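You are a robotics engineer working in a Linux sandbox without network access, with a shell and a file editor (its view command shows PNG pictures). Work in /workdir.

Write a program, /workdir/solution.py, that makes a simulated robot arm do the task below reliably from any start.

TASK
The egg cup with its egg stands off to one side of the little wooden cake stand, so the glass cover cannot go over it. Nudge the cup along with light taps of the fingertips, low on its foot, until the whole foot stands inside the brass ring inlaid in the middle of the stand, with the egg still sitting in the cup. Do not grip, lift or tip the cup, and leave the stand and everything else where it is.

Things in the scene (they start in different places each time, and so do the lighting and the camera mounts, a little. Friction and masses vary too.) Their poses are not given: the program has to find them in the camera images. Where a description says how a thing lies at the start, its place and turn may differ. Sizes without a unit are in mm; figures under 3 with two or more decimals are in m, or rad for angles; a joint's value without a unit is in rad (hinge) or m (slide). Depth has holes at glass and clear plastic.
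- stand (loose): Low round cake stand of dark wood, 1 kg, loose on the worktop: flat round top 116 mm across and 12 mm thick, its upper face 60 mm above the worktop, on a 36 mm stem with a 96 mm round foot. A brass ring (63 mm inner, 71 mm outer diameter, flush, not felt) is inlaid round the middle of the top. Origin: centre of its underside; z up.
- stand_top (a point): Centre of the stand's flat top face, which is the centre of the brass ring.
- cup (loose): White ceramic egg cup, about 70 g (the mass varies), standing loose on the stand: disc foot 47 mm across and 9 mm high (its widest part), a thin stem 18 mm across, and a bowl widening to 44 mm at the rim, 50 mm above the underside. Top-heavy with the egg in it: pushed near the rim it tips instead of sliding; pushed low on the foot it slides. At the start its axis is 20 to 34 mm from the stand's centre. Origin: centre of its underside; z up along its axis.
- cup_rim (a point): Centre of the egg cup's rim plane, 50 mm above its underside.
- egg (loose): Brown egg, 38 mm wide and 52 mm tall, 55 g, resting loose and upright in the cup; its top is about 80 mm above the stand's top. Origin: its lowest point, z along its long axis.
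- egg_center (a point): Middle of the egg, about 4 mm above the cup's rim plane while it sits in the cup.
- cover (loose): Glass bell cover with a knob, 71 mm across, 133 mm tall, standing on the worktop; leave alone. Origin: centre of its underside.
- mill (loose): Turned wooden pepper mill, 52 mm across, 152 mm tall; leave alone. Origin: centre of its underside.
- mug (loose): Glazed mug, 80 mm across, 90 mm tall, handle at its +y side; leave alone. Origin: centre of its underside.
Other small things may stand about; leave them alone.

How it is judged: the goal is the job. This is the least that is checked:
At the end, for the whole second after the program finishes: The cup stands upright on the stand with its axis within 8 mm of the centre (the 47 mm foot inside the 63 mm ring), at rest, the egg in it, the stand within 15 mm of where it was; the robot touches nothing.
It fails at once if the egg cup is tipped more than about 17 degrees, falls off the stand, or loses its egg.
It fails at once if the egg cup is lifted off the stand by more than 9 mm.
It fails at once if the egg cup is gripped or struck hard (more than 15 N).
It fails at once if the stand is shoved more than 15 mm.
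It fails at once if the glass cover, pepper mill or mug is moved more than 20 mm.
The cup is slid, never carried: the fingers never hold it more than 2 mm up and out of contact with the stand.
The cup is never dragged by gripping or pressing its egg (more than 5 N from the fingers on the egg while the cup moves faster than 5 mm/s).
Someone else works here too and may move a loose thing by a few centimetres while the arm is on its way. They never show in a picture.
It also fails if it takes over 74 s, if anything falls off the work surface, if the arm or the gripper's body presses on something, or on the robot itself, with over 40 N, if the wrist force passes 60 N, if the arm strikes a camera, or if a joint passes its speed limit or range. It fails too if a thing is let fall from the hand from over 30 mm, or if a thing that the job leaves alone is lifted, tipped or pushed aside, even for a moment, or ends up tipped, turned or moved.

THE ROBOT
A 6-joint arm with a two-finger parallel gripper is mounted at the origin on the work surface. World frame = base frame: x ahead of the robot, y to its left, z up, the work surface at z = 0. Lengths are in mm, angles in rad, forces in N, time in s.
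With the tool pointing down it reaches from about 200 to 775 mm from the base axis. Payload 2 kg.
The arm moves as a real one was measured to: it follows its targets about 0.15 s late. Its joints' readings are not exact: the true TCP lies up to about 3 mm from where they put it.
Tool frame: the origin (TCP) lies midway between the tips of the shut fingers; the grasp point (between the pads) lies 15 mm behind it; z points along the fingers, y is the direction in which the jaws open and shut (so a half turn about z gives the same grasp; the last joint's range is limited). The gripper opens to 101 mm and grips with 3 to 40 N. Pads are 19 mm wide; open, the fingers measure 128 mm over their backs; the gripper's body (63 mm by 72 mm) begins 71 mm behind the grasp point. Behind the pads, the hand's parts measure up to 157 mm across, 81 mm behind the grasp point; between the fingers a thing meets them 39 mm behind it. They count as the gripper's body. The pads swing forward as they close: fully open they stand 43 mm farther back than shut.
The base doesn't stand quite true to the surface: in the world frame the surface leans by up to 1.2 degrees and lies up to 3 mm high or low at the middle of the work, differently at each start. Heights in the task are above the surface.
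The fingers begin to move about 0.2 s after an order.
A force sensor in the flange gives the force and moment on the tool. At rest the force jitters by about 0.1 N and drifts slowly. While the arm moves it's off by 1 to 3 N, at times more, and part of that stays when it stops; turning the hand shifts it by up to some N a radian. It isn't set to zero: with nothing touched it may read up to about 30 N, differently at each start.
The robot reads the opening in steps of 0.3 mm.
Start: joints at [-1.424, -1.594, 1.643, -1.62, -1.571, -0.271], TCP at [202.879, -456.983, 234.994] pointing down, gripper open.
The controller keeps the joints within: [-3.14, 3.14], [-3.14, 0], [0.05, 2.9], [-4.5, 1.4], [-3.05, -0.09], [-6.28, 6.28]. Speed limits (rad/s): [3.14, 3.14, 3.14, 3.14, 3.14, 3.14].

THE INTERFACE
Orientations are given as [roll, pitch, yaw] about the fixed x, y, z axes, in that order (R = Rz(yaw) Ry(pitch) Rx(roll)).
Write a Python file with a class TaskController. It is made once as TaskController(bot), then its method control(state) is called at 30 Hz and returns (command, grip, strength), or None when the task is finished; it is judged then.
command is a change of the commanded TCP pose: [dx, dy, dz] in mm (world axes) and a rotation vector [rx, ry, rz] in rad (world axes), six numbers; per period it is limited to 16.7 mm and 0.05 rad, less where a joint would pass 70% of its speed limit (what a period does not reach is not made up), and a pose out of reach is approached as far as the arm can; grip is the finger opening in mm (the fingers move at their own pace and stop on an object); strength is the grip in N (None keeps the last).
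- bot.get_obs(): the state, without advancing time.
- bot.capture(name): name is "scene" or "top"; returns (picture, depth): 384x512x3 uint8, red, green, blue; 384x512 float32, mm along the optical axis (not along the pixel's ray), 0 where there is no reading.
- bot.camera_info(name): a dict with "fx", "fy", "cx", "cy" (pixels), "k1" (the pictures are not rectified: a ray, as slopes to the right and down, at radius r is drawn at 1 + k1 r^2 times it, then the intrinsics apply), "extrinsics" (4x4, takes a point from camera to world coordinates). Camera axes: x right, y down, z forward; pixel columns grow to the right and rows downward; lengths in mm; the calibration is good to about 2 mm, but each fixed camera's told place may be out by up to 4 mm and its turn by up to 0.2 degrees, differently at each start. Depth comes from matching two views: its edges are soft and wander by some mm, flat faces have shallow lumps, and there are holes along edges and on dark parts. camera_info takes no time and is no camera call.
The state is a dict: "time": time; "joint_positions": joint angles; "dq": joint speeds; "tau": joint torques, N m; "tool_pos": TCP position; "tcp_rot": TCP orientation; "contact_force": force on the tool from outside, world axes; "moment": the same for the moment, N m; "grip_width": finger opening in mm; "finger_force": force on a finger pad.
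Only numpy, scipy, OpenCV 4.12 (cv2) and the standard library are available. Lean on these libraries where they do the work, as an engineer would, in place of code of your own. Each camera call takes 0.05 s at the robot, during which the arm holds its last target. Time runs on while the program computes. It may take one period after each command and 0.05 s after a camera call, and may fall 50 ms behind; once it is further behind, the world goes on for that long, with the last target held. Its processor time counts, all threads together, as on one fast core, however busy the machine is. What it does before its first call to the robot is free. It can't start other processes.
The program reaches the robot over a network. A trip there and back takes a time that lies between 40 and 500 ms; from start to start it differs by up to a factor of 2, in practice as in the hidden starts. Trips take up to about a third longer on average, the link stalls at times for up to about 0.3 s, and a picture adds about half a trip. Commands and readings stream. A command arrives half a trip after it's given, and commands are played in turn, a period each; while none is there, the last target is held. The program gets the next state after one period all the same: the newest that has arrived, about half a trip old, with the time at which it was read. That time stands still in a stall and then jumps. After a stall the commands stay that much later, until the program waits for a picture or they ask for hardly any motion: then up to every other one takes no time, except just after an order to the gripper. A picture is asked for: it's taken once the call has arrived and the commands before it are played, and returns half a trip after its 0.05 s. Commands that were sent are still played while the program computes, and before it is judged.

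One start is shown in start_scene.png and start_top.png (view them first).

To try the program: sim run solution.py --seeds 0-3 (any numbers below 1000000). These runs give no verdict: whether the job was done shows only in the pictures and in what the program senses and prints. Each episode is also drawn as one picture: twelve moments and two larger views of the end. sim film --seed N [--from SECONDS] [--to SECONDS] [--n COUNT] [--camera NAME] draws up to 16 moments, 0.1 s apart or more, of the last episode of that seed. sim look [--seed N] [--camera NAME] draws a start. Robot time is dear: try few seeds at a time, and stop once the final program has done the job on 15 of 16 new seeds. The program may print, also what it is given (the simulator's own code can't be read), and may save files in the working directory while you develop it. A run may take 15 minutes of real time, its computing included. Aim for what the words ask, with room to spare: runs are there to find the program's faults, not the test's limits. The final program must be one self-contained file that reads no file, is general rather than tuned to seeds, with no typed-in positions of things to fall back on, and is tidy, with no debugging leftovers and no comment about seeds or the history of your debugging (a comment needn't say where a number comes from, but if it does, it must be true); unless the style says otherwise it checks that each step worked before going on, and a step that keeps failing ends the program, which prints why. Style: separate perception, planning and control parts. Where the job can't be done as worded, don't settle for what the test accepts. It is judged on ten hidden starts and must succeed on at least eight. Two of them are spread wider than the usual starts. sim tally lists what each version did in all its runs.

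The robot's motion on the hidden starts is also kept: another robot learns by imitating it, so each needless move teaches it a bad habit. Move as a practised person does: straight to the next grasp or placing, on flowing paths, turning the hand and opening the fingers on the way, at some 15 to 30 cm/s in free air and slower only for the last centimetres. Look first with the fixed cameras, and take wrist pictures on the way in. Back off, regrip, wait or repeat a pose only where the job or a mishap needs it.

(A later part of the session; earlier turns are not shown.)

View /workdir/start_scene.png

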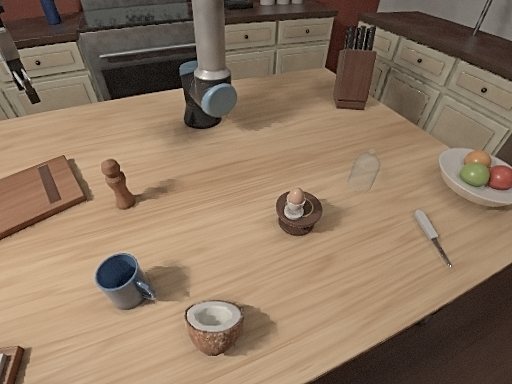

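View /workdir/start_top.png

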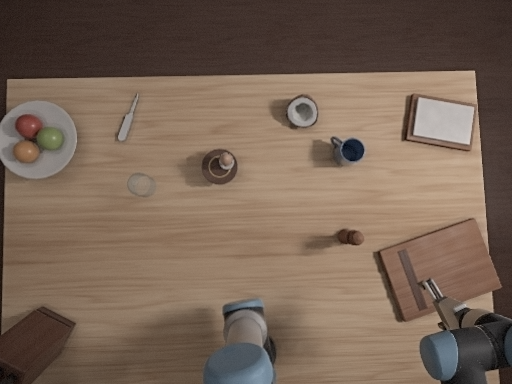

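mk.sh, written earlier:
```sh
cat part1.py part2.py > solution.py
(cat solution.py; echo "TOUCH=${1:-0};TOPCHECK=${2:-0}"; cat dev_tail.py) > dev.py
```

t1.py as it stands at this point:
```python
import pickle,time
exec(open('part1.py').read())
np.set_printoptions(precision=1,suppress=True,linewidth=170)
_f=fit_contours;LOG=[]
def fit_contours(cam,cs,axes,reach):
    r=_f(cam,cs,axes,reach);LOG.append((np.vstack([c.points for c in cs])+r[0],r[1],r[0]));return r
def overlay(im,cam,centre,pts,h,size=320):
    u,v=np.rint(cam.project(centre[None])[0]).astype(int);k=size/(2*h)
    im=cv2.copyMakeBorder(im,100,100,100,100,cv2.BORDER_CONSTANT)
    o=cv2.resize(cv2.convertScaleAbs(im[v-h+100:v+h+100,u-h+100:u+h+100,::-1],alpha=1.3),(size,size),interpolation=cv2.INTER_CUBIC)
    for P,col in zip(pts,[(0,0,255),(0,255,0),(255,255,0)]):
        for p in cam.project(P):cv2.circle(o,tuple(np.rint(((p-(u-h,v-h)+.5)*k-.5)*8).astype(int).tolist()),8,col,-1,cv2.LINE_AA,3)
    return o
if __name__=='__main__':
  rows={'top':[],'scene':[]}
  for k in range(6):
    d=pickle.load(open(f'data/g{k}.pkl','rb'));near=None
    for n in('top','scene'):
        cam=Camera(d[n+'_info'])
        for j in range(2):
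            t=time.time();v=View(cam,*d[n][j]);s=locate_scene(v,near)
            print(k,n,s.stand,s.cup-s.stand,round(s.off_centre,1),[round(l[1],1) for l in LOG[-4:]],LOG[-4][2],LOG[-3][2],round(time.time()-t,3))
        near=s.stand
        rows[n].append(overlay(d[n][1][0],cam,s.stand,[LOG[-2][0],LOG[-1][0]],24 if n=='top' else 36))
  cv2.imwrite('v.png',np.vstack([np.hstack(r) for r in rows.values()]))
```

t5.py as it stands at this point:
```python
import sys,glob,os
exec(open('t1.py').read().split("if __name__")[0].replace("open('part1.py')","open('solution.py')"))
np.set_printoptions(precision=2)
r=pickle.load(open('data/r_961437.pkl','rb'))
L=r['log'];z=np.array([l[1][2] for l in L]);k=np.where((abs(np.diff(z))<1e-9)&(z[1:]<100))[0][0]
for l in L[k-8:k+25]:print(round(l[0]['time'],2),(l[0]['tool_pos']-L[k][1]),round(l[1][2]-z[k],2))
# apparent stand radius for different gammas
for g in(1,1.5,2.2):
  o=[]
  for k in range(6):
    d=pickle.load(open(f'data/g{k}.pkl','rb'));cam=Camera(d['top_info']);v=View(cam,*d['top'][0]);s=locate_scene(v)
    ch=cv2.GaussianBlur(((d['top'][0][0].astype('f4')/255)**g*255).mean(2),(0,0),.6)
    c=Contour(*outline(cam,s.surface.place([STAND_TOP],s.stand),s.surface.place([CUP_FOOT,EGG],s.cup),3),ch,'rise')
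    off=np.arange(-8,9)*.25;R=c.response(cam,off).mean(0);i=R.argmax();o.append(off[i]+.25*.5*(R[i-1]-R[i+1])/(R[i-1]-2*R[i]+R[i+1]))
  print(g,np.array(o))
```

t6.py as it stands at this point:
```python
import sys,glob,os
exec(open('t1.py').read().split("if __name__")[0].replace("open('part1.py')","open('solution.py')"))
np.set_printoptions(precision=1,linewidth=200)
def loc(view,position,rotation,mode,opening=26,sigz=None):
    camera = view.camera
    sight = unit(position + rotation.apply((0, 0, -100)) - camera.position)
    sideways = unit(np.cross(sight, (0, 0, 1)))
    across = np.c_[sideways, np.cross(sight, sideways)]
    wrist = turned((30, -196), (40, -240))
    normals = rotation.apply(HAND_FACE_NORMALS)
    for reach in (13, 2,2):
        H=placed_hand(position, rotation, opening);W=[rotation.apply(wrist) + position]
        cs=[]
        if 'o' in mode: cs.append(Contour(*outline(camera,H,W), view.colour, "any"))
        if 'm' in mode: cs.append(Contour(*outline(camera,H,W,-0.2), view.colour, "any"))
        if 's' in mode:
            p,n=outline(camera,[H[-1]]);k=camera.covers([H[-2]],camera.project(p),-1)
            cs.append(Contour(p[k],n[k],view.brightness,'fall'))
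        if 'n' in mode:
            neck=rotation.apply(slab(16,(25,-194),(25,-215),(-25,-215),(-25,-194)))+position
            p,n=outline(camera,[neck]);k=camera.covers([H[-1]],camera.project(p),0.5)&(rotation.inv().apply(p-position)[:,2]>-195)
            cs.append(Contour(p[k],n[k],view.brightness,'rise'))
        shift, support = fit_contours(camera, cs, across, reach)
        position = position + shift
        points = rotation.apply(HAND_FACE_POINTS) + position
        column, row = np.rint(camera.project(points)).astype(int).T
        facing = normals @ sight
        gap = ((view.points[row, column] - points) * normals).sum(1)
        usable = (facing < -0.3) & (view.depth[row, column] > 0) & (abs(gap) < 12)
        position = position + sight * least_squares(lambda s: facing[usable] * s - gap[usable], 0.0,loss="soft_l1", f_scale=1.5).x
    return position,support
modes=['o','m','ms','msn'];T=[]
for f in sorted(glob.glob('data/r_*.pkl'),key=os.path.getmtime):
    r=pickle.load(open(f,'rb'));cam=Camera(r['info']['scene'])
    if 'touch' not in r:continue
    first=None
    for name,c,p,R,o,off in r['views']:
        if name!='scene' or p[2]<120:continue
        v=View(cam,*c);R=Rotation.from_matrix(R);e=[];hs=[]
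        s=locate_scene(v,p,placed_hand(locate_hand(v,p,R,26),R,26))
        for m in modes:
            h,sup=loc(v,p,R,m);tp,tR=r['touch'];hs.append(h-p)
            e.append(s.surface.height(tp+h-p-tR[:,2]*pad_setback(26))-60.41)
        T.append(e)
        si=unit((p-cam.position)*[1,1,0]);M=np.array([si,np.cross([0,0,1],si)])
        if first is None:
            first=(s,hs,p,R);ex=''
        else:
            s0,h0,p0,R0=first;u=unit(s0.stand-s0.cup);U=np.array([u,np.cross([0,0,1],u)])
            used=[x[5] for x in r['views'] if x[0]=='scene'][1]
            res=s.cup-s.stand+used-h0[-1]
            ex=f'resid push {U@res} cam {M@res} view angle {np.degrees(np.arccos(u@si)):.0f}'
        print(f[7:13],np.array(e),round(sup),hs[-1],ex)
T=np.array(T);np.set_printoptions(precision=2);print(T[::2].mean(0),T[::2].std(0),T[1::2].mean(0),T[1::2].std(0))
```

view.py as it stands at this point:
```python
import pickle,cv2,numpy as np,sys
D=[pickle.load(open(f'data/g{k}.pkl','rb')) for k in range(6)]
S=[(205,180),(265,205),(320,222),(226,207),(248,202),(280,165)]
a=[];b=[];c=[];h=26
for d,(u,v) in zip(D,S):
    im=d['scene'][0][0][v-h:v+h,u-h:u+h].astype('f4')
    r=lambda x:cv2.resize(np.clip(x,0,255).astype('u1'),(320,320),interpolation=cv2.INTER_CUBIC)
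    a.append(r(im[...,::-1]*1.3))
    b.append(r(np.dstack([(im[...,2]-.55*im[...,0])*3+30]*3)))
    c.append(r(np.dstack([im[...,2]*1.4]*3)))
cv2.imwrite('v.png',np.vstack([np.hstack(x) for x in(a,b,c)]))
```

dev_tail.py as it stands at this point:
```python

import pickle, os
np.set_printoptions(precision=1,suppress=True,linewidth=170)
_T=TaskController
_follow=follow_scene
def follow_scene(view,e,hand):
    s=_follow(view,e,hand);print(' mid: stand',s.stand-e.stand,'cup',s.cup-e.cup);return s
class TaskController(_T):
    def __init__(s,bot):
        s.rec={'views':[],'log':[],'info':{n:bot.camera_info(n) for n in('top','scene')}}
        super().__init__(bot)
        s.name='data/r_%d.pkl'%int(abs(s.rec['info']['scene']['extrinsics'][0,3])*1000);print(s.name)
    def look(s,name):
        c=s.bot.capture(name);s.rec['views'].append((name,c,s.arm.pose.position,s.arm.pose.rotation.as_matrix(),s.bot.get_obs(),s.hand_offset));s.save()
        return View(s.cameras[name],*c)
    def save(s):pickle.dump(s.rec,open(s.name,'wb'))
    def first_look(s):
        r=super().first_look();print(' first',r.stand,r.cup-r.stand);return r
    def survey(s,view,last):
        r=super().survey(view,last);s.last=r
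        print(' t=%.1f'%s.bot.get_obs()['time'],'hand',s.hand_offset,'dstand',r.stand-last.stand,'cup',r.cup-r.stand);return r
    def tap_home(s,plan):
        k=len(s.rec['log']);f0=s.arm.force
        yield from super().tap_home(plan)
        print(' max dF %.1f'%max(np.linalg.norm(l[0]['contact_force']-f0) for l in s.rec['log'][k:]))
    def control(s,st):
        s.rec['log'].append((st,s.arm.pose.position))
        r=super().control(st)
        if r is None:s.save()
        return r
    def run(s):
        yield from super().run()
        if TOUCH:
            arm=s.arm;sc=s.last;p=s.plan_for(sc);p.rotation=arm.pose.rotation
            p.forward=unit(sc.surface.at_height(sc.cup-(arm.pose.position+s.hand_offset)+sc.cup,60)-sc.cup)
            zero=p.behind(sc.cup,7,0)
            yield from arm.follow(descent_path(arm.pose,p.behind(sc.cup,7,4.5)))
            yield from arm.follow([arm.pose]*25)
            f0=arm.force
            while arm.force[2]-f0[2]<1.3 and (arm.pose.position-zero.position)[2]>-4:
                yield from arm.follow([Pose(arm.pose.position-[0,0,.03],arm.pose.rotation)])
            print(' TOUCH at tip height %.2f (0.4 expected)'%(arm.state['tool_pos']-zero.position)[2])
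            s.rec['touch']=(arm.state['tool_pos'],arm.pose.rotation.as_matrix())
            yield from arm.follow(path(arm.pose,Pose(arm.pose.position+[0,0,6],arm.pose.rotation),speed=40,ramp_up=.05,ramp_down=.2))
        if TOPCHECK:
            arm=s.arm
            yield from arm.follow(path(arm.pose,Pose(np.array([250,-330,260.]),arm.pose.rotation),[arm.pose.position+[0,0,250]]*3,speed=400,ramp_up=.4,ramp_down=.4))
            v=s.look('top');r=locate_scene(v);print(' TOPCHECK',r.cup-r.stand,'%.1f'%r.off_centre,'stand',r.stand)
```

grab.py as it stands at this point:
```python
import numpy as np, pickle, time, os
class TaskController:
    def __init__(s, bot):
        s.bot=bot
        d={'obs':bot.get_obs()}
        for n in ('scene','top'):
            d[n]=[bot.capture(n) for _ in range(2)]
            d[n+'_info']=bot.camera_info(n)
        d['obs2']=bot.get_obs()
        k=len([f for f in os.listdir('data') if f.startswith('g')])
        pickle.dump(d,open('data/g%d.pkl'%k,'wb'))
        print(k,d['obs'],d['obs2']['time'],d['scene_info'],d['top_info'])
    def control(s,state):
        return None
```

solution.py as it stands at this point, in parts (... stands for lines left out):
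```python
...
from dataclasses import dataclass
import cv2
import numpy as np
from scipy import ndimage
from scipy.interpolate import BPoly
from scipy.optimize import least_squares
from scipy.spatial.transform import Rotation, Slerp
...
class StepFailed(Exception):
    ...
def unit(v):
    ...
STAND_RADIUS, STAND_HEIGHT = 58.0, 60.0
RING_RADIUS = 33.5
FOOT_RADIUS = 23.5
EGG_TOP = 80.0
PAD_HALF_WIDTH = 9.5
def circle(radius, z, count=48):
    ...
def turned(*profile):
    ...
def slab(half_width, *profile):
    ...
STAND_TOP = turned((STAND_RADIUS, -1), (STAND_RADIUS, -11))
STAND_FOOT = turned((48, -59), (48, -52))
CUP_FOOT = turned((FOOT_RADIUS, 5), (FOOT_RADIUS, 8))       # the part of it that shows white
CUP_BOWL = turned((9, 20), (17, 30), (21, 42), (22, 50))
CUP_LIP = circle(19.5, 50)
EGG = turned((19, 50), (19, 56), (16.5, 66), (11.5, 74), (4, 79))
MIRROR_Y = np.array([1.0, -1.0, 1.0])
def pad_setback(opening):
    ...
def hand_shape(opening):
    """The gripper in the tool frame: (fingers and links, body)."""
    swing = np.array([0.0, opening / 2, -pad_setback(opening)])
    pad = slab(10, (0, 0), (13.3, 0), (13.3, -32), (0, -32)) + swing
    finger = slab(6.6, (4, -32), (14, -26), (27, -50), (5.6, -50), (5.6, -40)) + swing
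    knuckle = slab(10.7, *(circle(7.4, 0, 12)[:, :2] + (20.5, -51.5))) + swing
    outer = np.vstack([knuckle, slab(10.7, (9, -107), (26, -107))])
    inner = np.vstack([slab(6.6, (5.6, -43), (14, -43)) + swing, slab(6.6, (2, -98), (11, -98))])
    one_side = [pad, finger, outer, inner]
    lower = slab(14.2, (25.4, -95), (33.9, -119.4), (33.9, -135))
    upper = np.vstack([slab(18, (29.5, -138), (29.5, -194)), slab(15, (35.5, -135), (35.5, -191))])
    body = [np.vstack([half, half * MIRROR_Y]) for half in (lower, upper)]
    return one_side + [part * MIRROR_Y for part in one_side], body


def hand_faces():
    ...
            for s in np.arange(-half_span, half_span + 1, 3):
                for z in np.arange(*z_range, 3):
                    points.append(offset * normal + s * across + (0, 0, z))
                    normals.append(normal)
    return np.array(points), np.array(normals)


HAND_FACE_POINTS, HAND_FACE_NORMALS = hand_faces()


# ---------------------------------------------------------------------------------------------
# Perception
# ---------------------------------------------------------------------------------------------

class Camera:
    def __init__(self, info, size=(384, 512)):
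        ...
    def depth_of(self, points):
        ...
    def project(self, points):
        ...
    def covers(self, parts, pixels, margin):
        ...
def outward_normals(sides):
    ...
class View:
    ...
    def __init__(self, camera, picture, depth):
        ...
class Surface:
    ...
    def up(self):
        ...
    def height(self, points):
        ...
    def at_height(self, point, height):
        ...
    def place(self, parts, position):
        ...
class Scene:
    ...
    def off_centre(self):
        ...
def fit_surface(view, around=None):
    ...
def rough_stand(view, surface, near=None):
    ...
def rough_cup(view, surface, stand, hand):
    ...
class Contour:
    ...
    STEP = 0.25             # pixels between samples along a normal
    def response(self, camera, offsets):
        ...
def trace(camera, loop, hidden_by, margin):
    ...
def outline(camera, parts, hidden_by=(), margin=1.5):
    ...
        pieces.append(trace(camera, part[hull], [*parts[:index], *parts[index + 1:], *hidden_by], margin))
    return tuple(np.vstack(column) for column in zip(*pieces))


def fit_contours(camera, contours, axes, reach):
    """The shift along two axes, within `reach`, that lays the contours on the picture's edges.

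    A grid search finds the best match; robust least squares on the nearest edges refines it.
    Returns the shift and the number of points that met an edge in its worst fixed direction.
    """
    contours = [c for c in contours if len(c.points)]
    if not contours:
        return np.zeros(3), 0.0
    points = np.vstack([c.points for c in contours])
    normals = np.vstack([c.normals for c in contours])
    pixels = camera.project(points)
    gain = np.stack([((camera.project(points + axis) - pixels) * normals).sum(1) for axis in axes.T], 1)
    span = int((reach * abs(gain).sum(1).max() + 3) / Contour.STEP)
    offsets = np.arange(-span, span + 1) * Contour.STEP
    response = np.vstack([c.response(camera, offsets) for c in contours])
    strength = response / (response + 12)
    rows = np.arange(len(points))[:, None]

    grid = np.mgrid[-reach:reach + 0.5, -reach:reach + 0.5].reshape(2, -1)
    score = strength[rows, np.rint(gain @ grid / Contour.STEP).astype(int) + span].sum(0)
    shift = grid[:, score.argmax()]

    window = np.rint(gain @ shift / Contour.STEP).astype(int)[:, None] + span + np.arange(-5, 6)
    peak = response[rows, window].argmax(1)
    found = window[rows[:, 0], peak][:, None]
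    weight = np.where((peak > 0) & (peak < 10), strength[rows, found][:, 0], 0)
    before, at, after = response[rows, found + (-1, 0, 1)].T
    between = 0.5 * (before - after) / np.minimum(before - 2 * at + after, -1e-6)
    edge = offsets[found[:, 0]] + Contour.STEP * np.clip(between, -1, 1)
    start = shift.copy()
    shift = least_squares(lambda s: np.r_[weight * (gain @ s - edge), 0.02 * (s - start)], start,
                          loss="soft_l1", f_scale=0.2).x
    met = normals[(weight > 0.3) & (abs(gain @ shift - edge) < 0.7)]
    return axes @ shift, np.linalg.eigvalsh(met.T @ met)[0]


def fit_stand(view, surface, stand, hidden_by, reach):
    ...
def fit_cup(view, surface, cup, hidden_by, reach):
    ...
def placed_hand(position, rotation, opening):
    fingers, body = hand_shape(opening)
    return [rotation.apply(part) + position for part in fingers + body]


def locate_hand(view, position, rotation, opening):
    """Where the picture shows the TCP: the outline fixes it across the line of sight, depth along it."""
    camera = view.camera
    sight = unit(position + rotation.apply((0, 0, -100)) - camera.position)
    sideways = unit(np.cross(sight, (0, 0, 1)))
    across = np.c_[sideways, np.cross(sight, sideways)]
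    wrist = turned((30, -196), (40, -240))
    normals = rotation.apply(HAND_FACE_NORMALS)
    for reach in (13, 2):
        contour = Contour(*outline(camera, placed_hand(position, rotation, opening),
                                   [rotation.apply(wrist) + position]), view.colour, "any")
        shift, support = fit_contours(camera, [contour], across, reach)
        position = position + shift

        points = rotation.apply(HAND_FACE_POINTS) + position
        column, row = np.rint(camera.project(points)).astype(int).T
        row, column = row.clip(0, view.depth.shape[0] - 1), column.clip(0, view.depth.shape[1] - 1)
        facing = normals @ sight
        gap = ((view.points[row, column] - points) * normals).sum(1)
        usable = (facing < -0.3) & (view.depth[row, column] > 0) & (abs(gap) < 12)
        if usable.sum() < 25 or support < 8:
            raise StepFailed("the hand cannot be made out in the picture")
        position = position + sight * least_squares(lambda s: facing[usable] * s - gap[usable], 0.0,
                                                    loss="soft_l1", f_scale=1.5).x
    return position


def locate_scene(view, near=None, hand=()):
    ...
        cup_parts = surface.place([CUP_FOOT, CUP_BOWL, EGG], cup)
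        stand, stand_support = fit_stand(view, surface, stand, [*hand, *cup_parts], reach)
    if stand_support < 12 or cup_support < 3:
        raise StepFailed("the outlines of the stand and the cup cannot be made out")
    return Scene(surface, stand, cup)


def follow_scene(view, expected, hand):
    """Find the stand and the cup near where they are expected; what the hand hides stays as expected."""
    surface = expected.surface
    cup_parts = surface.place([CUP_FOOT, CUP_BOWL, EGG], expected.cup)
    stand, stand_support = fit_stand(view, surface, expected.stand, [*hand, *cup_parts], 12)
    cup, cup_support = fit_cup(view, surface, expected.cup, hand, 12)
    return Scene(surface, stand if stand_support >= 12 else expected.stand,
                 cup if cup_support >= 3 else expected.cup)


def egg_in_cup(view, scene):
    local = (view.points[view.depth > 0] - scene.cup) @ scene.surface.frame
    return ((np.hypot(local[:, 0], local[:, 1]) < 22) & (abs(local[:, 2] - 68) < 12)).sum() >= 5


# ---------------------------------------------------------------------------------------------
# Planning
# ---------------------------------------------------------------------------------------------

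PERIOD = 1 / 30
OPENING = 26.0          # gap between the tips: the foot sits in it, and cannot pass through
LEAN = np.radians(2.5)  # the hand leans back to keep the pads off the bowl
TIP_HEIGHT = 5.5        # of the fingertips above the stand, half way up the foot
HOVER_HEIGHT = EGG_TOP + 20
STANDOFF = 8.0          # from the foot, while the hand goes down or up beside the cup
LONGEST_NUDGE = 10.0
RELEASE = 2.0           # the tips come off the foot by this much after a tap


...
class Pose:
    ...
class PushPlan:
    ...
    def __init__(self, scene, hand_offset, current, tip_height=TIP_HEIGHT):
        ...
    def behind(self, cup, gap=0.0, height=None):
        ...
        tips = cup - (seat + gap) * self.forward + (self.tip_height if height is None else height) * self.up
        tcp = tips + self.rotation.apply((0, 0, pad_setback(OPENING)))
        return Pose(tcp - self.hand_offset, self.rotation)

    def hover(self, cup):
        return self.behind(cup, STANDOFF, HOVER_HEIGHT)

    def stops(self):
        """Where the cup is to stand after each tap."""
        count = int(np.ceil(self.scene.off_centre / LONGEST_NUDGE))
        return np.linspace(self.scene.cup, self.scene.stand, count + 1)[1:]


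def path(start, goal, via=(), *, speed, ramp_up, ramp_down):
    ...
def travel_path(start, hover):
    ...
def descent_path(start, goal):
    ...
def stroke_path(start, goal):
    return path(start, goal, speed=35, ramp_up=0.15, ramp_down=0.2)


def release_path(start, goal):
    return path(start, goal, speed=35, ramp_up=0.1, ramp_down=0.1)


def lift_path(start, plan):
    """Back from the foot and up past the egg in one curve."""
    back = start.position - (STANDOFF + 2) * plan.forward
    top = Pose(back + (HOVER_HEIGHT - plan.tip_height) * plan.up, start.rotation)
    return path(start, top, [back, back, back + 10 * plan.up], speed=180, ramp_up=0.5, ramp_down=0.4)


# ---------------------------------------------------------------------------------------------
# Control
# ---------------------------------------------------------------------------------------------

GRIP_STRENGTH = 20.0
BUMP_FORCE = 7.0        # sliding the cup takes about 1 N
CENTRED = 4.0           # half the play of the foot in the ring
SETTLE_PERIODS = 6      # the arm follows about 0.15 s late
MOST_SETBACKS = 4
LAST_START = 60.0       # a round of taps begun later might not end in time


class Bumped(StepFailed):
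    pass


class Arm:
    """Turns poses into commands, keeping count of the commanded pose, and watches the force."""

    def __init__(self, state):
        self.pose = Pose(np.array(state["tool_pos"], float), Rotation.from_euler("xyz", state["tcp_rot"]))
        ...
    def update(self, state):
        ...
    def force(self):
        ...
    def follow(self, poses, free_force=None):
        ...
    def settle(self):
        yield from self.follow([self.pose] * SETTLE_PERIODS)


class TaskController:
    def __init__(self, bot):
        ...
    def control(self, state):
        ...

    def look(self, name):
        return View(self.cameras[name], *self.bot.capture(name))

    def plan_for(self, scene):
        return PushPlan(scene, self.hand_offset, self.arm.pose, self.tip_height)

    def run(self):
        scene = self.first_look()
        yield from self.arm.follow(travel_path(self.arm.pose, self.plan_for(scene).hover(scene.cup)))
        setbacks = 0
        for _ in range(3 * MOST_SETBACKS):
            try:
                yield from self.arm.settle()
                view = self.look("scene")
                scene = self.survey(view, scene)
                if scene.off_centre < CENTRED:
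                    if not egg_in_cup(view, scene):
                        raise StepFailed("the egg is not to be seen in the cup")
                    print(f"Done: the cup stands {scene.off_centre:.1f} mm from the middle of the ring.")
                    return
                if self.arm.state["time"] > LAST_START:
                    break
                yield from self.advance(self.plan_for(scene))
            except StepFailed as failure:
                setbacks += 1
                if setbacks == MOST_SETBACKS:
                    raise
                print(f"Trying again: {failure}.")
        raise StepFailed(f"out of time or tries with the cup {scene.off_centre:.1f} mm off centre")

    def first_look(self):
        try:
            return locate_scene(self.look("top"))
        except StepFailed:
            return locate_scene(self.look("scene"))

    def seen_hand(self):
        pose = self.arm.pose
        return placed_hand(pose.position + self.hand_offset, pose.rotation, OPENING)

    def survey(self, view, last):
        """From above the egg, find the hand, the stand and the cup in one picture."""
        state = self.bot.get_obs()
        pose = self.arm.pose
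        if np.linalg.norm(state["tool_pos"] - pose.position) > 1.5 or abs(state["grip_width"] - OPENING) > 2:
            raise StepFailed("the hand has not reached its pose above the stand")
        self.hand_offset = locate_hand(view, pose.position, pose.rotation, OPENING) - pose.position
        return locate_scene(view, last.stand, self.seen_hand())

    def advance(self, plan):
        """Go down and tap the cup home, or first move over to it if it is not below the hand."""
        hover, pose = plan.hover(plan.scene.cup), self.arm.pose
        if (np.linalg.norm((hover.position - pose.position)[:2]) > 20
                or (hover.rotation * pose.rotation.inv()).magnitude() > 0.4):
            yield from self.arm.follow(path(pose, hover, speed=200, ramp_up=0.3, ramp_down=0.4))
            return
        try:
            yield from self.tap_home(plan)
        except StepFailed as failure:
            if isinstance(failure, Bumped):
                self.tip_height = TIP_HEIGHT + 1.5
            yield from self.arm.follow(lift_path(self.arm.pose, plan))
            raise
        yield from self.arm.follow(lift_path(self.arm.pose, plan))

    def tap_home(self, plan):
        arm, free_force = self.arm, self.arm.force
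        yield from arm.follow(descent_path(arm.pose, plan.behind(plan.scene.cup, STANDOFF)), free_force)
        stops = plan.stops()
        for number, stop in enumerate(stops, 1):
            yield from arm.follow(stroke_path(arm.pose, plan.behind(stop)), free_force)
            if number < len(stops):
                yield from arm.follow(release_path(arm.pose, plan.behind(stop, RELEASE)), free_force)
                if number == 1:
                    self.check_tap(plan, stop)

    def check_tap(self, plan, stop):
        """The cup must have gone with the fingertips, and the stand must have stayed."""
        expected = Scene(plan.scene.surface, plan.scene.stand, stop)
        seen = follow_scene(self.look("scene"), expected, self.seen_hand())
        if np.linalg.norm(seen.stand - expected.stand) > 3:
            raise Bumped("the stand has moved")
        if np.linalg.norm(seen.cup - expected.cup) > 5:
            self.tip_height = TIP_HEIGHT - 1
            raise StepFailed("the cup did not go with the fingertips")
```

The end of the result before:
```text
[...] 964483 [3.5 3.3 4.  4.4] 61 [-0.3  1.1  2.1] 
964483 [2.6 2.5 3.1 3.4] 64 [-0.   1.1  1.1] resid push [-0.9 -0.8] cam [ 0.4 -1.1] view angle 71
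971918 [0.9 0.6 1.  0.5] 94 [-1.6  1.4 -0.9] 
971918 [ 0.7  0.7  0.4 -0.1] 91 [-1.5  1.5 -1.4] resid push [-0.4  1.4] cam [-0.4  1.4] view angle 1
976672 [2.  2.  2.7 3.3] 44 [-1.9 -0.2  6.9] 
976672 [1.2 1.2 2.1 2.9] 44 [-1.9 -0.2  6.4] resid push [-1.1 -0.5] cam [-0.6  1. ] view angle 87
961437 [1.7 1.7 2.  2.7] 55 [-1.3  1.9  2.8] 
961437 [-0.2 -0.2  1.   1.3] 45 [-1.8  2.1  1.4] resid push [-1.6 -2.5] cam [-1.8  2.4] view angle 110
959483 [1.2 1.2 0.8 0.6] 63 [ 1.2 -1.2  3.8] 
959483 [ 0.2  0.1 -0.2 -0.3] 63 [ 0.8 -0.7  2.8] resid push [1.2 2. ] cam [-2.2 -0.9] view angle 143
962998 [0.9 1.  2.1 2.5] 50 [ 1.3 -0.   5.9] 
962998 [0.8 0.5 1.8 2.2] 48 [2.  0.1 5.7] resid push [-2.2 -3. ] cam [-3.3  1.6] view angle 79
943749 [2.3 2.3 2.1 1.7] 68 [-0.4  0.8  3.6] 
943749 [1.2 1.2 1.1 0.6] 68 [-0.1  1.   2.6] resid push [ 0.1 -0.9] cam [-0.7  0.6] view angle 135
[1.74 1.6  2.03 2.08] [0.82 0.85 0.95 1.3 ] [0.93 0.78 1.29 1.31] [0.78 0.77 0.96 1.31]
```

```bash
cd /workdir; python3 - <<'E'
s=open('part1.py').read()
s=s.replace("pad = slab(10, (0, 0), (13.3, 0), (13.3, -32), (0, -32)) + swing",
"pad = np.vstack([slab(8, (0.5, -1.3), (11.5, -1.3)), slab(9.5, (0, -3), (13, -3), (13, -32), (0, -32))]) + swing")
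s=s.replace("[rotation.apply(wrist) + position]), view.colour","[rotation.apply(wrist) + position], -0.2), view.colour")
open('part1.py','w').write(s)
E
sh mk.sh; sed -i "s/modes=.*;T/modes=['o','m'];T/" t6.py; python3 t6.py
```

```text
954108 [-0.7 -0.4] 41 [-1.9 -1.1  4.6] 
954108 [-1.3 -0.8] 42 [-1.8 -1.1  4. ] resid push [ 0.  -0.6] cam [-0.2  0.5] view angle 165
964483 [0.8 1.2] 23 [-0.6  1.1 -1.2] 
964483 [-0.3  1. ] 18 [-0.3  1.2 -1.4] resid push [-1.2 -0.7] cam [ 0.3 -1.4] view angle 71
971918 [-0.3 -0.1] 33 [-1.7  1.4 -1.5] 
971918 [-1.4 -1. ] 37 [-1.5  1.5 -2.3] resid push [-0.5  1.4] cam [-0.5  1.4] view angle 1
976672 [-0.5  0.1] 12 [-1.8 -0.2  3.7] 
976672 [-1.6 -0.9] 12 [-2.  -0.   2.6] resid push [-1.1 -0.5] cam [-0.6  1.1] view angle 87
961437 [-1.3 -1. ] 21 [-1.1  1.9 -0.9] 
961437 [-2.8 -1.9] 23 [-1.5  1.9 -1.7] resid push [-1.7 -2.3] cam [-1.6  2.4] view angle 110
959483 [-0.8 -0. ] 34 [ 1.4 -1.1  3.1] 
959483 [-1.8 -1. ] 32 [ 1.  -0.7  2.1] resid push [1.2 1.8] cam [-2.1 -0.7] view angle 143
962998 [-2.1 -1.7] 14 [1.1 0.4 1.8] 
962998 [-2.  -1.5] 16 [2.  0.2 1.9] resid push [-2.5 -3.2] cam [-3.6  1.9] view angle 79
943749 [-0.3  0.3] 31 [-0.4  1.   2.3] 
943749 [-1.1 -0.5] 35 [-0.1  0.9  1.4] resid push [ 0.1 -1.1] cam [-0.8  0.8] view angle 135
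[-0.66 -0.2 ] [0.79 0.8 ] [-1.52 -0.86] [0.69 0.8 ]
```

```bash
cd /workdir; cat > t7.py <<'E'
import sys,glob,os
exec(open('t1.py').read().split("if __name__")[0].replace("open('part1.py')","open('solution.py')"))
ims=[]
for f in sorted(glob.glob('data/r_*.pkl'),key=os.path.getmtime):
    r=pickle.load(open(f,'rb'));cam=Camera(r['info']['scene'])
    name,c,p,R,o,off=r['views'][1]
    v=View(cam,*c);Rr=Rotation.from_matrix(R);h=locate_hand(v,p,Rr,26)
    si=R.T@unit(h-cam.position);row=[]
    for ax in(0,1):
        sg=-np.sign(si[ax]);z,s=np.mgrid[-200:-95:.3,-36:36:.3]
        offs=np.where(z<-135,18,14.3) if ax==0 else np.where(z<-135,35.5,33.9)
        P=np.stack([sg*offs,s,z] if ax==0 else [s,sg*offs,z],-1).reshape(-1,3)@R.T+h
        u,w=np.rint(cam.project(P)).astype(int).T;g=(v.points[w,u]-P)@R[:,ax]*sg
        im=cv2.applyColorMap(np.clip(g*25+128,0,255).astype('u1').reshape(z.shape),cv2.COLORMAP_TURBO)
        cv2.putText(im,'%s %.2f'%(f[7:13],abs(si[ax])),(5,20),0,.6,(255,255,255),2);row.append(im)
    ims.append(np.vstack(row))
cv2.imwrite('v.png',np.hstack(ims))
E
python3 t7.py
```

View /workdir/v.png

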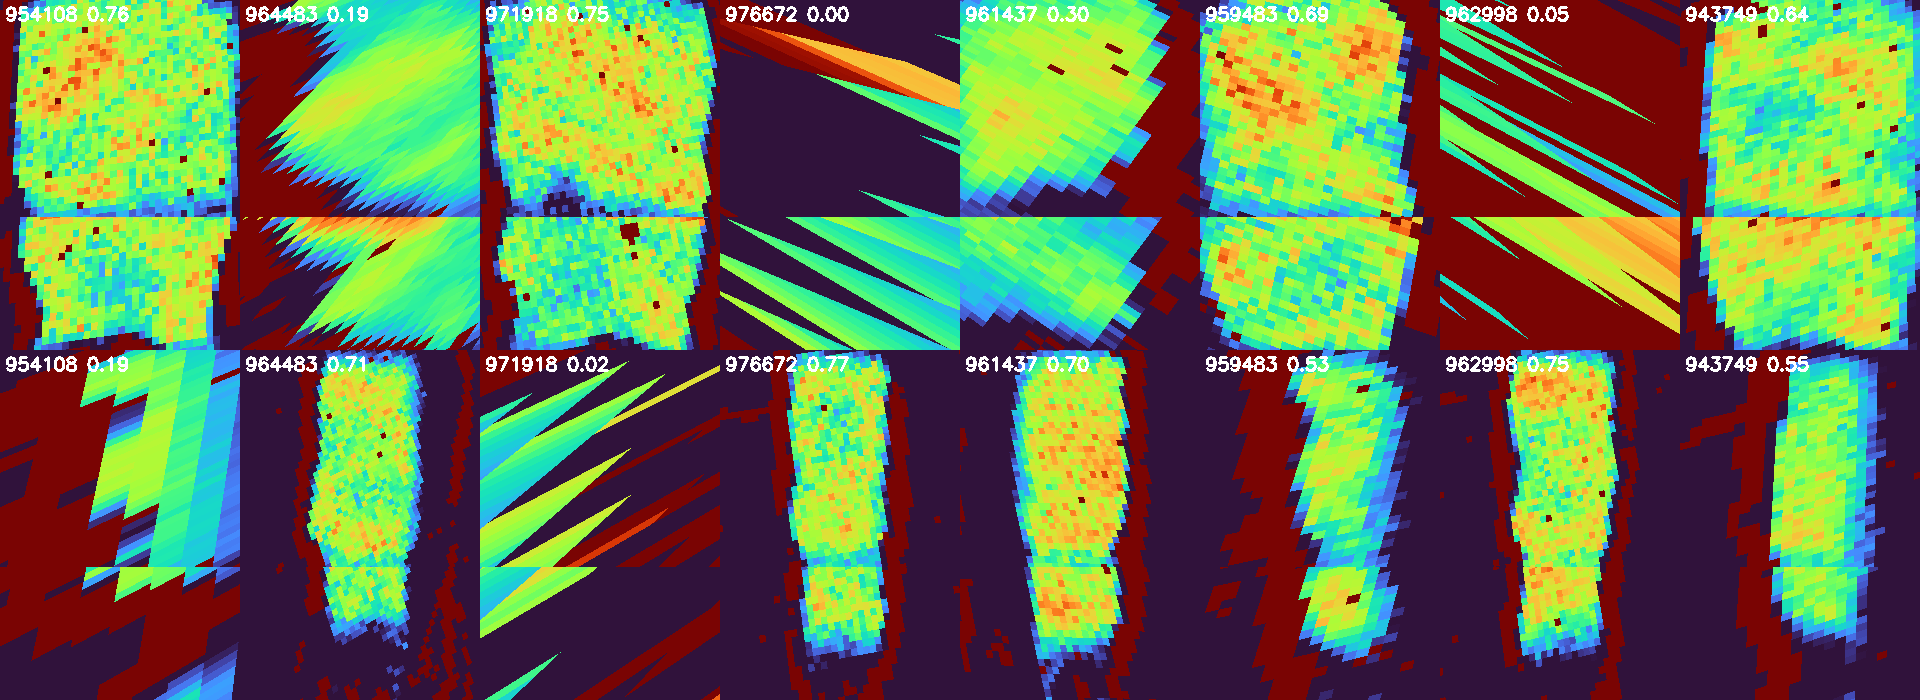

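```bash
cd /workdir; cat >> t6.py <<'E'
E
for v in "138 135" "138 137" "139 137.5"; do set -- $v; sed "s/(29.5, -138)/(29.5, -$1)/; s/(35.5, -135)/(35.5, -$2)/" solution.py > s_tmp.py; sed "s/modes=.*;T/modes=['m','ms'];T/; s/solution.py/s_tmp.py/" t6.py > t6b.py; echo $v; python3 t6b.py | cut -c1-24,60-200 | awk 'NR%2==1'; done
cat > t8.py <<'E'
import pickle,cv2,numpy as np,glob,os
G=[pickle.load(open(f'data/g{k}.pkl','rb')) for k in range(6)];o=[]
for g in G:
    r=pickle.load(open('data/r_%d.pkl'%int(g['scene_info']['extrinsics'][0,3]*1000),'rb'))
    v=[x for x in r['views'] if x[0]=='scene'][-1]
    o.append(cv2.addWeighted(g['scene'][0][0],.5,v[1][0],.5,0)[...,::-1])
cv2.imwrite('v.png',np.vstack([np.hstack(o[:3]),np.hstack(o[3:])]))
E
python3 t8.py
```

View /workdir/v.png

```text
138 135
954108 [-0.4  1.1] 59 [-
964483 [1.2 3.7] 29 [-0.
971918 [-0.1  0.8] 65 [-
976672 [0.1 2.7] 19 [-1.
961437 [-1.   1.7] 27 [-
959483 [-0.   0.4] 55 [ 
962998 [-1.7  1.3] 17 [1
943749 [0.3 1.3] 50 [-0.
[-0.2   1.63] [0.8  1.01
138 137
954108 [-0.5  0.1] 70 [-
964483 [1.2 1.9] 38 [-0.
971918 [-0.2 -0.1] 67 [-
976672 [0.3 1.1] 27 [-1.
961437 [-0.8  0.9] 33 [-
959483 [-0.2 -0.7] 59 [ 
962998 [-1.7  0.2] 25 [1
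943749 [0.4 0.4] 61 [-0.
[-0.21  0.48] [0.82 0.76
139 137.5
954108 [-0.3 -0.6] 75 [-
964483 [1.1 1.5] 41 [-0.
971918 [ 0.  -0.7] 67 [-
976672 [0.  0.6] 28 [-2.
961437 [-0.7  0.3] 40 [-
959483 [-0.3 -1.1] 56 [ 
962998 [-1.9 -0.2] 29 [1
943749 [ 0.3 -0. ] 55 [-
[-0.22 -0.03] [0.8  0.78
```

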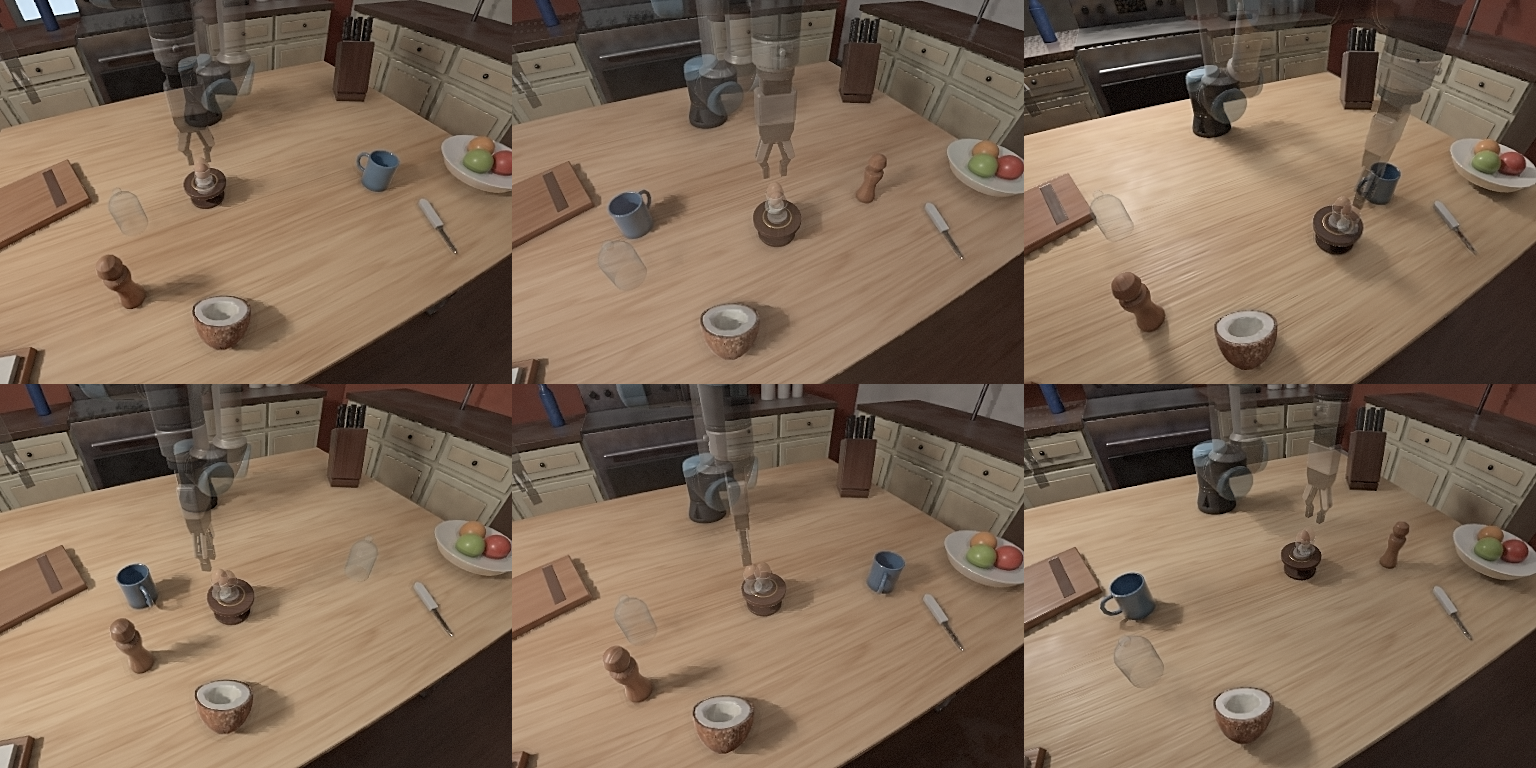

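```bash
cd /workdir; python3 - <<'E'
s=open('part1.py').read()
def rep(a,b):
    global s
    assert a in s,a
    s=s.replace(a,b)
rep("(29.5, -138)","(29.5, -138.7)");rep("(35.5, -135)","(35.5, -137.5)")
rep('''"""The gripper in the tool frame: (fingers and links, body)."""''','''"""The gripper in the tool frame; the last two parts are its black and its silver housing."""''')
rep("return one_side + [part * MIRROR_Y for part in one_side], body","return one_side + [part * MIRROR_Y for part in one_side] + body")
rep('''    fingers, body = hand_shape(opening)
    return [rotation.apply(part) + position for part in fingers + body]''','''    return [rotation.apply(part) + position for part in hand_shape(opening)]''')
rep('''    pad = np.vstack([slab(8, (0.5, -1.3), (11.5, -1.3)), slab(9.5, (0, -3), (13, -3), (13, -32), (0, -32))]) + swing
''','''    pad = np.vstack([slab(8, (0.5, -1.3), (11.5, -1.3)),
                     slab(PAD_HALF_WIDTH, (0, -3), (13, -3), (13, -32), (0, -32))]) + swing
''')
rep("HAND_FACE_POINTS, HAND_FACE_NORMALS = hand_faces()\n","HAND_FACE_POINTS, HAND_FACE_NORMALS = hand_faces()\nWRIST = turned((30, -196), (40, -240))\n")
rep("    wrist = turned((30, -196), (40, -240))\n","")
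a=s.index("        contour = Contour(*outline(camera, placed_hand");b=s.index("        position = position + shift\n")
s=s[:a]+'''        hand = placed_hand(position, rotation, opening)
        silver_points, silver_normals = outline(camera, hand[-1:])
        seam = camera.covers(hand[-2:-1], camera.project(silver_points), -1)
        contours = [Contour(*outline(camera, hand, [rotation.apply(WRIST) + position], -0.2), view.colour, "any"),
                    Contour(silver_points[seam], silver_normals[seam], view.brightness, "fall")]
        shift, support = fit_contours(camera, contours, across, reach)
'''+s[b:]
rep('''    shift = grid[:, score.argmax()]
''','''    shift = grid[:, (score - 0.01 * (grid ** 2).sum(0)).argmax()]
''')
rep('''    A grid search finds the best match; robust least squares on the nearest edges refines it.
    Returns the shift and the number of points that met an edge in its worst fixed direction.''',
'''    A grid search finds the best match (of equal ones the nearest); robust least squares on the
    edges found there refines it. Also returns the fit's support: the count of points that met an
    edge, taken in the direction in which they fix the shift least.''')
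a=s.index("def follow_scene");b=s.index("def egg_in_cup")
s=s[:a]+'''def follow_scene(view, expected, hand):
    """Find the stand and the cup near where they are expected, and tell if the cup is in clear view."""
    surface = expected.surface
    cup_parts = surface.place([CUP_FOOT, CUP_BOWL, EGG], expected.cup)
    stand, stand_support = fit_stand(view, surface, expected.stand, [*hand, *cup_parts], 12)
    if stand_support < 12:
        raise StepFailed("the stand is no longer where it was")
    cup, cup_support = fit_cup(view, surface, expected.cup, hand, 12)
    return Scene(surface, stand, cup), cup_support >= 10


'''+s[b:]
open('part1.py','w').write(s)

s=open('part2.py').read()
rep("TIP_HEIGHT = 5.5","TIP_HEIGHT = 4.2")
a=s.index("def lift_path");b=s.index("# ----",a)
s=s[:a]+'''def lift_path(start, plan):
    """Back from the foot and up past the egg in one curve."""
    back = -(STANDOFF + 2) * plan.forward
    rise = max(20, (plan.hover(plan.scene.cup).position - start.position) @ plan.up) * plan.up
    via = start.position + np.array([0.8 * back + 0.05 * rise, back + 0.2 * rise])
    return path(start, Pose(start.position + back + rise, start.rotation), via,
                speed=180, ramp_up=0.5, ramp_down=0.4)


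def shift_path(start, goal):
    """A short move above the egg."""
    return path(start, goal, speed=200, ramp_up=0.3, ramp_down=0.4)


'''+s[b:]
rep('''    def stops(self):''','''    def starts_from(self, pose):
        """Whether the hand can go straight down to the cup from this pose."""
        hover = self.hover(self.scene.cup)
        return (np.linalg.norm((hover.position - pose.position)[:2]) < 20
                and (hover.rotation * pose.rotation.inv()).magnitude() < 0.4)

    def stops(self):''')
rep("CENTRED = 4.0           # half the play of the foot in the ring","CENTRED = 4.5           # the foot has 8 mm of play in the ring")
rep("MOST_SETBACKS = 4\n","MOST_LOOKS = 3\nMOST_ROUNDS = 6\n")
rep('''class Bumped(StepFailed):
    pass
''','''class Bumped(StepFailed):
    """The fingers met the stand, or something else that is not the cup's foot."""
''')
a=s.index("    def run(self):")
s=s[:a]+'''    def seen_hand(self):
        pose = self.arm.pose
        return placed_hand(pose.position + self.hand_offset, pose.rotation, OPENING)

    def run(self):
        arm = self.arm
        scene = self.first_look()
        yield from arm.follow(travel_path(arm.pose, self.plan_for(scene).hover(scene.cup)))
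        scene = yield from self.survey(scene)
        rounds = 0
        while scene.off_centre > CENTRED:
            rounds += 1
            if rounds > MOST_ROUNDS or arm.state["time"] > LAST_START:
                raise StepFailed(f"out of tries or time, with the cup {scene.off_centre:.1f} mm off centre")
            plan = self.plan_for(scene)
            if plan.starts_from(arm.pose):
                try:
                    yield from self.tap_home(plan)
                except StepFailed as failure:
                    print(f"Lifting the hand to look again: {failure}.")
                    self.tip_height = TIP_HEIGHT + (1.5 if isinstance(failure, Bumped) else -1.0)
                yield from arm.follow(lift_path(arm.pose, plan))
            else:
                yield from arm.follow(shift_path(arm.pose, plan.hover(scene.cup)))
            scene = yield from self.survey(scene)
        print(f"Done: the cup stands {scene.off_centre:.1f} mm from the middle of the ring, the egg in it.")

    def first_look(self):
        try:
            return locate_scene(self.look("top"))
        except StepFailed:
            return locate_scene(self.look("scene"))

    def survey(self, last):
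        """With the hand above the egg, find hand, stand and cup; if that fails, look from higher up."""
        arm = self.arm
        for attempt in range(1, MOST_LOOKS + 1):
            yield from arm.settle()
            try:
                return self.measure(self.look("scene"), last)
            except StepFailed as failure:
                if attempt == MOST_LOOKS:
                    raise
                print(f"Looking again: {failure}.")
            yield from arm.follow(shift_path(arm.pose, Pose(arm.pose.position + (0, 0, 25), arm.pose.rotation)))

    def measure(self, view, last):
        state, pose = self.bot.get_obs(), self.arm.pose
        if np.linalg.norm(state["tool_pos"] - pose.position) > 3 or abs(state["grip_width"] - OPENING) > 2:
            raise StepFailed("the hand has not reached its pose above the stand")
        self.hand_offset = locate_hand(view, pose.position, pose.rotation, OPENING) - pose.position
        scene = locate_scene(view, last.stand, self.seen_hand())
        if not egg_in_cup(view, scene):
            raise StepFailed("no egg is to be seen in the cup")
        return scene

    def tap_home(self, plan):
        """Go down behind the foot and tap it along to the middle."""
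        arm, free_force = self.arm, self.arm.force
        yield from arm.follow(descent_path(arm.pose, plan.behind(plan.scene.cup, STANDOFF)), free_force)
        stops = plan.stops()
        for number, stop in enumerate(stops, 1):
            yield from arm.follow(stroke_path(arm.pose, plan.behind(stop)), free_force)
            if number < len(stops):
                yield from arm.follow(release_path(arm.pose, plan.behind(stop, RELEASE)), free_force)
                if number == 1:
                    plan.hand_offset = plan.hand_offset + AIM_GAIN * self.miss_of_tap(plan, stop)

    def miss_of_tap(self, plan, stop):
        """Check that the cup went with the fingertips and the stand stayed; return the cup's miss."""
        expected = Scene(plan.scene.surface, plan.scene.stand, stop)
        seen, clear = follow_scene(self.look("scene"), expected, self.seen_hand())
        if np.linalg.norm(seen.stand - expected.stand) > 3:
            raise Bumped("the stand has moved")
        miss = seen.cup - expected.cup
        if (np.linalg.norm(miss) if clear else -miss @ plan.forward) > 5.5:
            raise StepFailed("the cup did not go with the fingertips")
        return miss if clear else np.zeros(3)
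'''
rep("SETTLE_PERIODS","AIM_GAIN = 0.8          # share of the first tap's miss that the later taps make up\nSETTLE_PERIODS") if False else None
s=s.replace("SETTLE_PERIODS = 6","AIM_GAIN = 0.8          # share of the first tap's miss that the later taps make up\nSETTLE_PERIODS = 6")
open('part2.py','w').write(s)

s=open('dev_tail.py').read()
rep("s=_follow(view,e,hand);print(' mid: stand',s.stand-e.stand,'cup',s.cup-e.cup);return s","s,c=_follow(view,e,hand);print(' mid: stand',s.stand-e.stand,'cup',s.cup-e.cup,c);return s,c")
rep("def survey","def measure");rep("super().survey","super().measure")
open('dev_tail.py','w').write(s)
E
sh mk.sh 0 1
cat > t9.py <<'E'
import sys,glob,os
exec(open('t1.py').read().split("if __name__")[0].replace("open('part1.py')","open('solution.py')"))
for f in sorted(glob.glob('data/r_*.pkl'),key=os.path.getmtime):
    r=pickle.load(open(f,'rb'));cam=Camera(r['info']['scene']);o=[]
    for name,c,p,R,ob,off in r['views']:
        if name!='scene':continue
        v=View(cam,*c);R=Rotation.from_matrix(R)
        if p[2]>120:
            h=locate_hand(v,p,R,26);H=LOG[-1][1];last=locate_scene(v,p,placed_hand(h,R,26))
            loc=(v.points[v.depth>0]-last.cup)@last.surface.frame
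            o.append('hand %d cup %d stand %d egg %d'%(H,LOG[-2][1],LOG[-1][1],((np.hypot(loc[:,0],loc[:,1])<22)&(abs(loc[:,2]-68)<12)).sum()))
        else:
            pl=PushPlan(last,off,Pose(p,R));e=Scene(last.surface,last.stand,pl.stops()[0]);hand=placed_hand(p+off,R,26)
            s,c=follow_scene(v,e,hand);o.append('mid %s %d %d'%((s.cup-e.cup)[:2],LOG[-1][1],LOG[-2][1]))
            e.cup=e.cup+8*pl.forward;s,c=follow_scene(v,e,hand);o.append('short8 %.1f'%((s.cup-e.cup)@pl.forward))
    print(f[7:13],' | '.join(o))
E
python3 t9.py; sim run dev.py --seeds 10-15 | grep -v drawn
```

```text
954108 hand 74 cup 29 stand 81 egg 153 | mid [ 0.4 -1. ] 23 76 | short8 -8.4 | hand 75 cup 28 stand 82 egg 174
964483 hand 41 cup 33 stand 71 egg 190 | mid [0.9 0.9] 28 59 | short8 -8.8 | hand 38 cup 41 stand 87 egg 187
971918 hand 67 cup 28 stand 47 egg 145 | mid [-0.7 -3.2] 0 35 | short8 -6.6 | hand 67 cup 28 stand 73 egg 119
976672 hand 30 cup 35 stand 64 egg 145 | mid [ 0.4 -1. ] 25 51 | short8 -8.0 | hand 27 cup 29 stand 76 egg 129
961437 hand 37 cup 31 stand 73 egg 148 | mid [ 0.6 -2.3] 27 59 | short8 -10.9 | hand 35 cup 36 stand 80 egg 155
959483 hand 56 cup 33 stand 62 egg 83 | mid [-0.1  0.9] 18 56 | short8 -8.9 | hand 58 cup 29 stand 64 egg 101
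962998 hand 27 cup 33 stand 59 egg 160 | mid [ 1.5 -1.4] 27 52 | short8 -9.3 | hand 35 cup 33 stand 78 egg 147
943749 hand 56 cup 32 stand 71 egg 135 | mid [ 1.2 -1.5] 17 64 | short8 -7.6 | hand 60 cup 30 stand 77 egg 146
seed 10: ran (13.79 s, 0.37 s of it while the program computed)
  peaks (forces smoothed over 0.04 s; joint_speed as a share of its limit): {'wrist_N': 3.19, 'joint_speed': 0.38}
  printed:
    data/r_964495.pkl
     first [ 639.8 -142.8   53.9] [-13.5  22.5   0.4]
     t=4.0 hand [1.4 1.9 2.8] dstand [1.3 3.3 6.2] cup [-14.1  22.4   0.3]
     mid: stand [-0.1  0.2  0. ] cup [ 1.1  0.1 -0. ] True
     max dF 1.5
     t=9.5 hand [1.4 1.9 2.3] dstand [ 0.  -0.3  0.1] cup [ 0.9 -0.2 -0. ]
    Done: the cup stands 0.9 mm from the middle of the ring, the egg in it.
     TOPCHECK [ 1.1 -0.3 -0. ] 1.2 stand [ 639.9 -142.9   53.9]
seed 11: ran (13.29 s, 0.34 s of it while the program computed)
  peaks (forces smoothed over 0.04 s; joint_speed as a share of its limit): {'wrist_N': 3.22, 'joint_speed': 0.37}
  printed:
    data/r_944733.pkl
     first [423.4  41.5  64.1] [-5.7 21.4 -0.2]
     t=3.7 hand [-4.9 -0.8 -1. ] dstand [ -0.3  -0.7 -10.9] cup [-9.6 21.6 -0.2]
     mid: stand [-0.1  0.  -0. ] cup [ 0.  -0.1  0. ] True
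     max dF 1.7
     t=9.3 hand [-4.4 -1.  -1.7] dstand [ 0. -0.  0.] cup [ 0.2 -0.   0. ]
    Done: the cup stands 0.2 mm from the middle of the ring, the egg in it.
     TOPCHECK [4.2 2.9 0. ] 5.1 stand [423.5  41.4  64.1]
seed 12: ran (13.26 s, 0.37 s of it while the program computed)
  peaks (forces smoothed over 0.04 s; joint_speed as a share of its limit): {'wrist_N': 2.79, 'joint_speed': 0.35}
  printed:
    data/r_953354.pkl
     first [458.2 162.1  62.5] [ 11.8 -22.    0.3]
     t=3.9 hand [-0.9  1.7 -3.9] dstand [-1.4 -0.3 -9.5] cup [ 10.  -21.2   0.4]
     mid: stand [-0.2 -0.1 -0. ] cup [-1.   1.3 -0. ] False
     max dF 1.5
     t=9.2 hand [-0.8  1.9 -4.5] dstand [-0.1 -0.2 -0.1] cup [ 0.8 -0.5  0. ]
    Done: the cup stands 0.9 mm from the middle of the ring, the egg in it.
     TOPCHECK [ 1.5 -1.6  0. ] 2.2 stand [458.6 162.2  62.8]
seed 13: ran (13.28 s, 0.37 s of it while the program computed)
  peaks (forces smoothed over 0.04 s; joint_speed as a share of its limit): {'wrist_N': 2.95, 'joint_speed': 0.42}
  printed:
    data/r_985425.pkl
     first [601.2 125.3  64.5] [ 18.2 -14.6  -0.3]
     t=4.0 hand [-1.3 -0.   2. ] dstand [-3.  -1.7 -2.6] cup [ 17.8 -15.   -0.3]
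     mid: stand [-0.4  0.2  0. ] cup [ 1.6  0.7 -0. ] False
     max dF 2.1
     t=9.1 hand [-1.1  0.2  1.1] dstand [ 0.2 -0.2 -0.1] cup [ 2.4 -1.9 -0. ]
    Done: the cup stands 3.0 mm from the middle of the ring, the egg in it.
     TOPCHECK [ 2.4 -0.9 -0. ] 2.6 stand [601.3 125.2  64.6]
seed 14: ran (13.07 s, 0.31 s of it while the program computed)
  peaks (forces smoothed over 0.04 s; joint_speed as a share of its limit): {'wrist_N': 3.31, 'joint_speed': 0.4}
  printed:
    data/r_968211.pkl
     first [467.3  78.4  61.5] [-14.6 -21.9   0.1]
     t=3.5 hand [ 0.4 -0.5  2.9] dstand [ 2.7 -3.3 -0. ] cup [-16.5 -22.8  -0. ]
     mid: stand [-0.2 -0.2 -0. ] cup [ 0.2 -0.5  0. ] True
     max dF 1.9
     t=9.1 hand [ 0.9 -0.5  2.6] dstand [0.2 0.2 0.1] cup [-0.  -0.4  0. ]
    Done: the cup stands 0.4 mm from the middle of the ring, the egg in it.
     TOPCHECK [ 0.6 -0.6  0. ] 0.9 stand [467.3  78.3  61.7]
seed 15: ran (12.99 s, 0.22 s of it while the program computed)
  peaks (forces smoothed over 0.04 s; joint_speed as a share of its limit): {'wrist_N': 3.11, 'joint_speed': 0.37}
  printed:
    data/r_954612.pkl
     first [641.9   7.1  50.7] [-15.4 -24.8  -0.4]
     t=3.4 hand [-1.4 -0.6  0.3] dstand [-2.7 -2.6  4.1] cup [-15.5 -23.4  -0.5]
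     mid: stand [-0.  -0.1 -0. ] cup [ 0.2 -1.2 -0. ] True
     max dF 1.5
     t=8.8 hand [-1.2 -0.7 -1.1] dstand [ 0. -0.  0.] cup [-0.5  0.9  0. ]
    Done: the cup stands 1.1 mm from the middle of the ring, the egg in it.
     TOPCHECK [-0.1  0.   0. ] 0.1 stand [641.6   7.   51.2]
6 run
```

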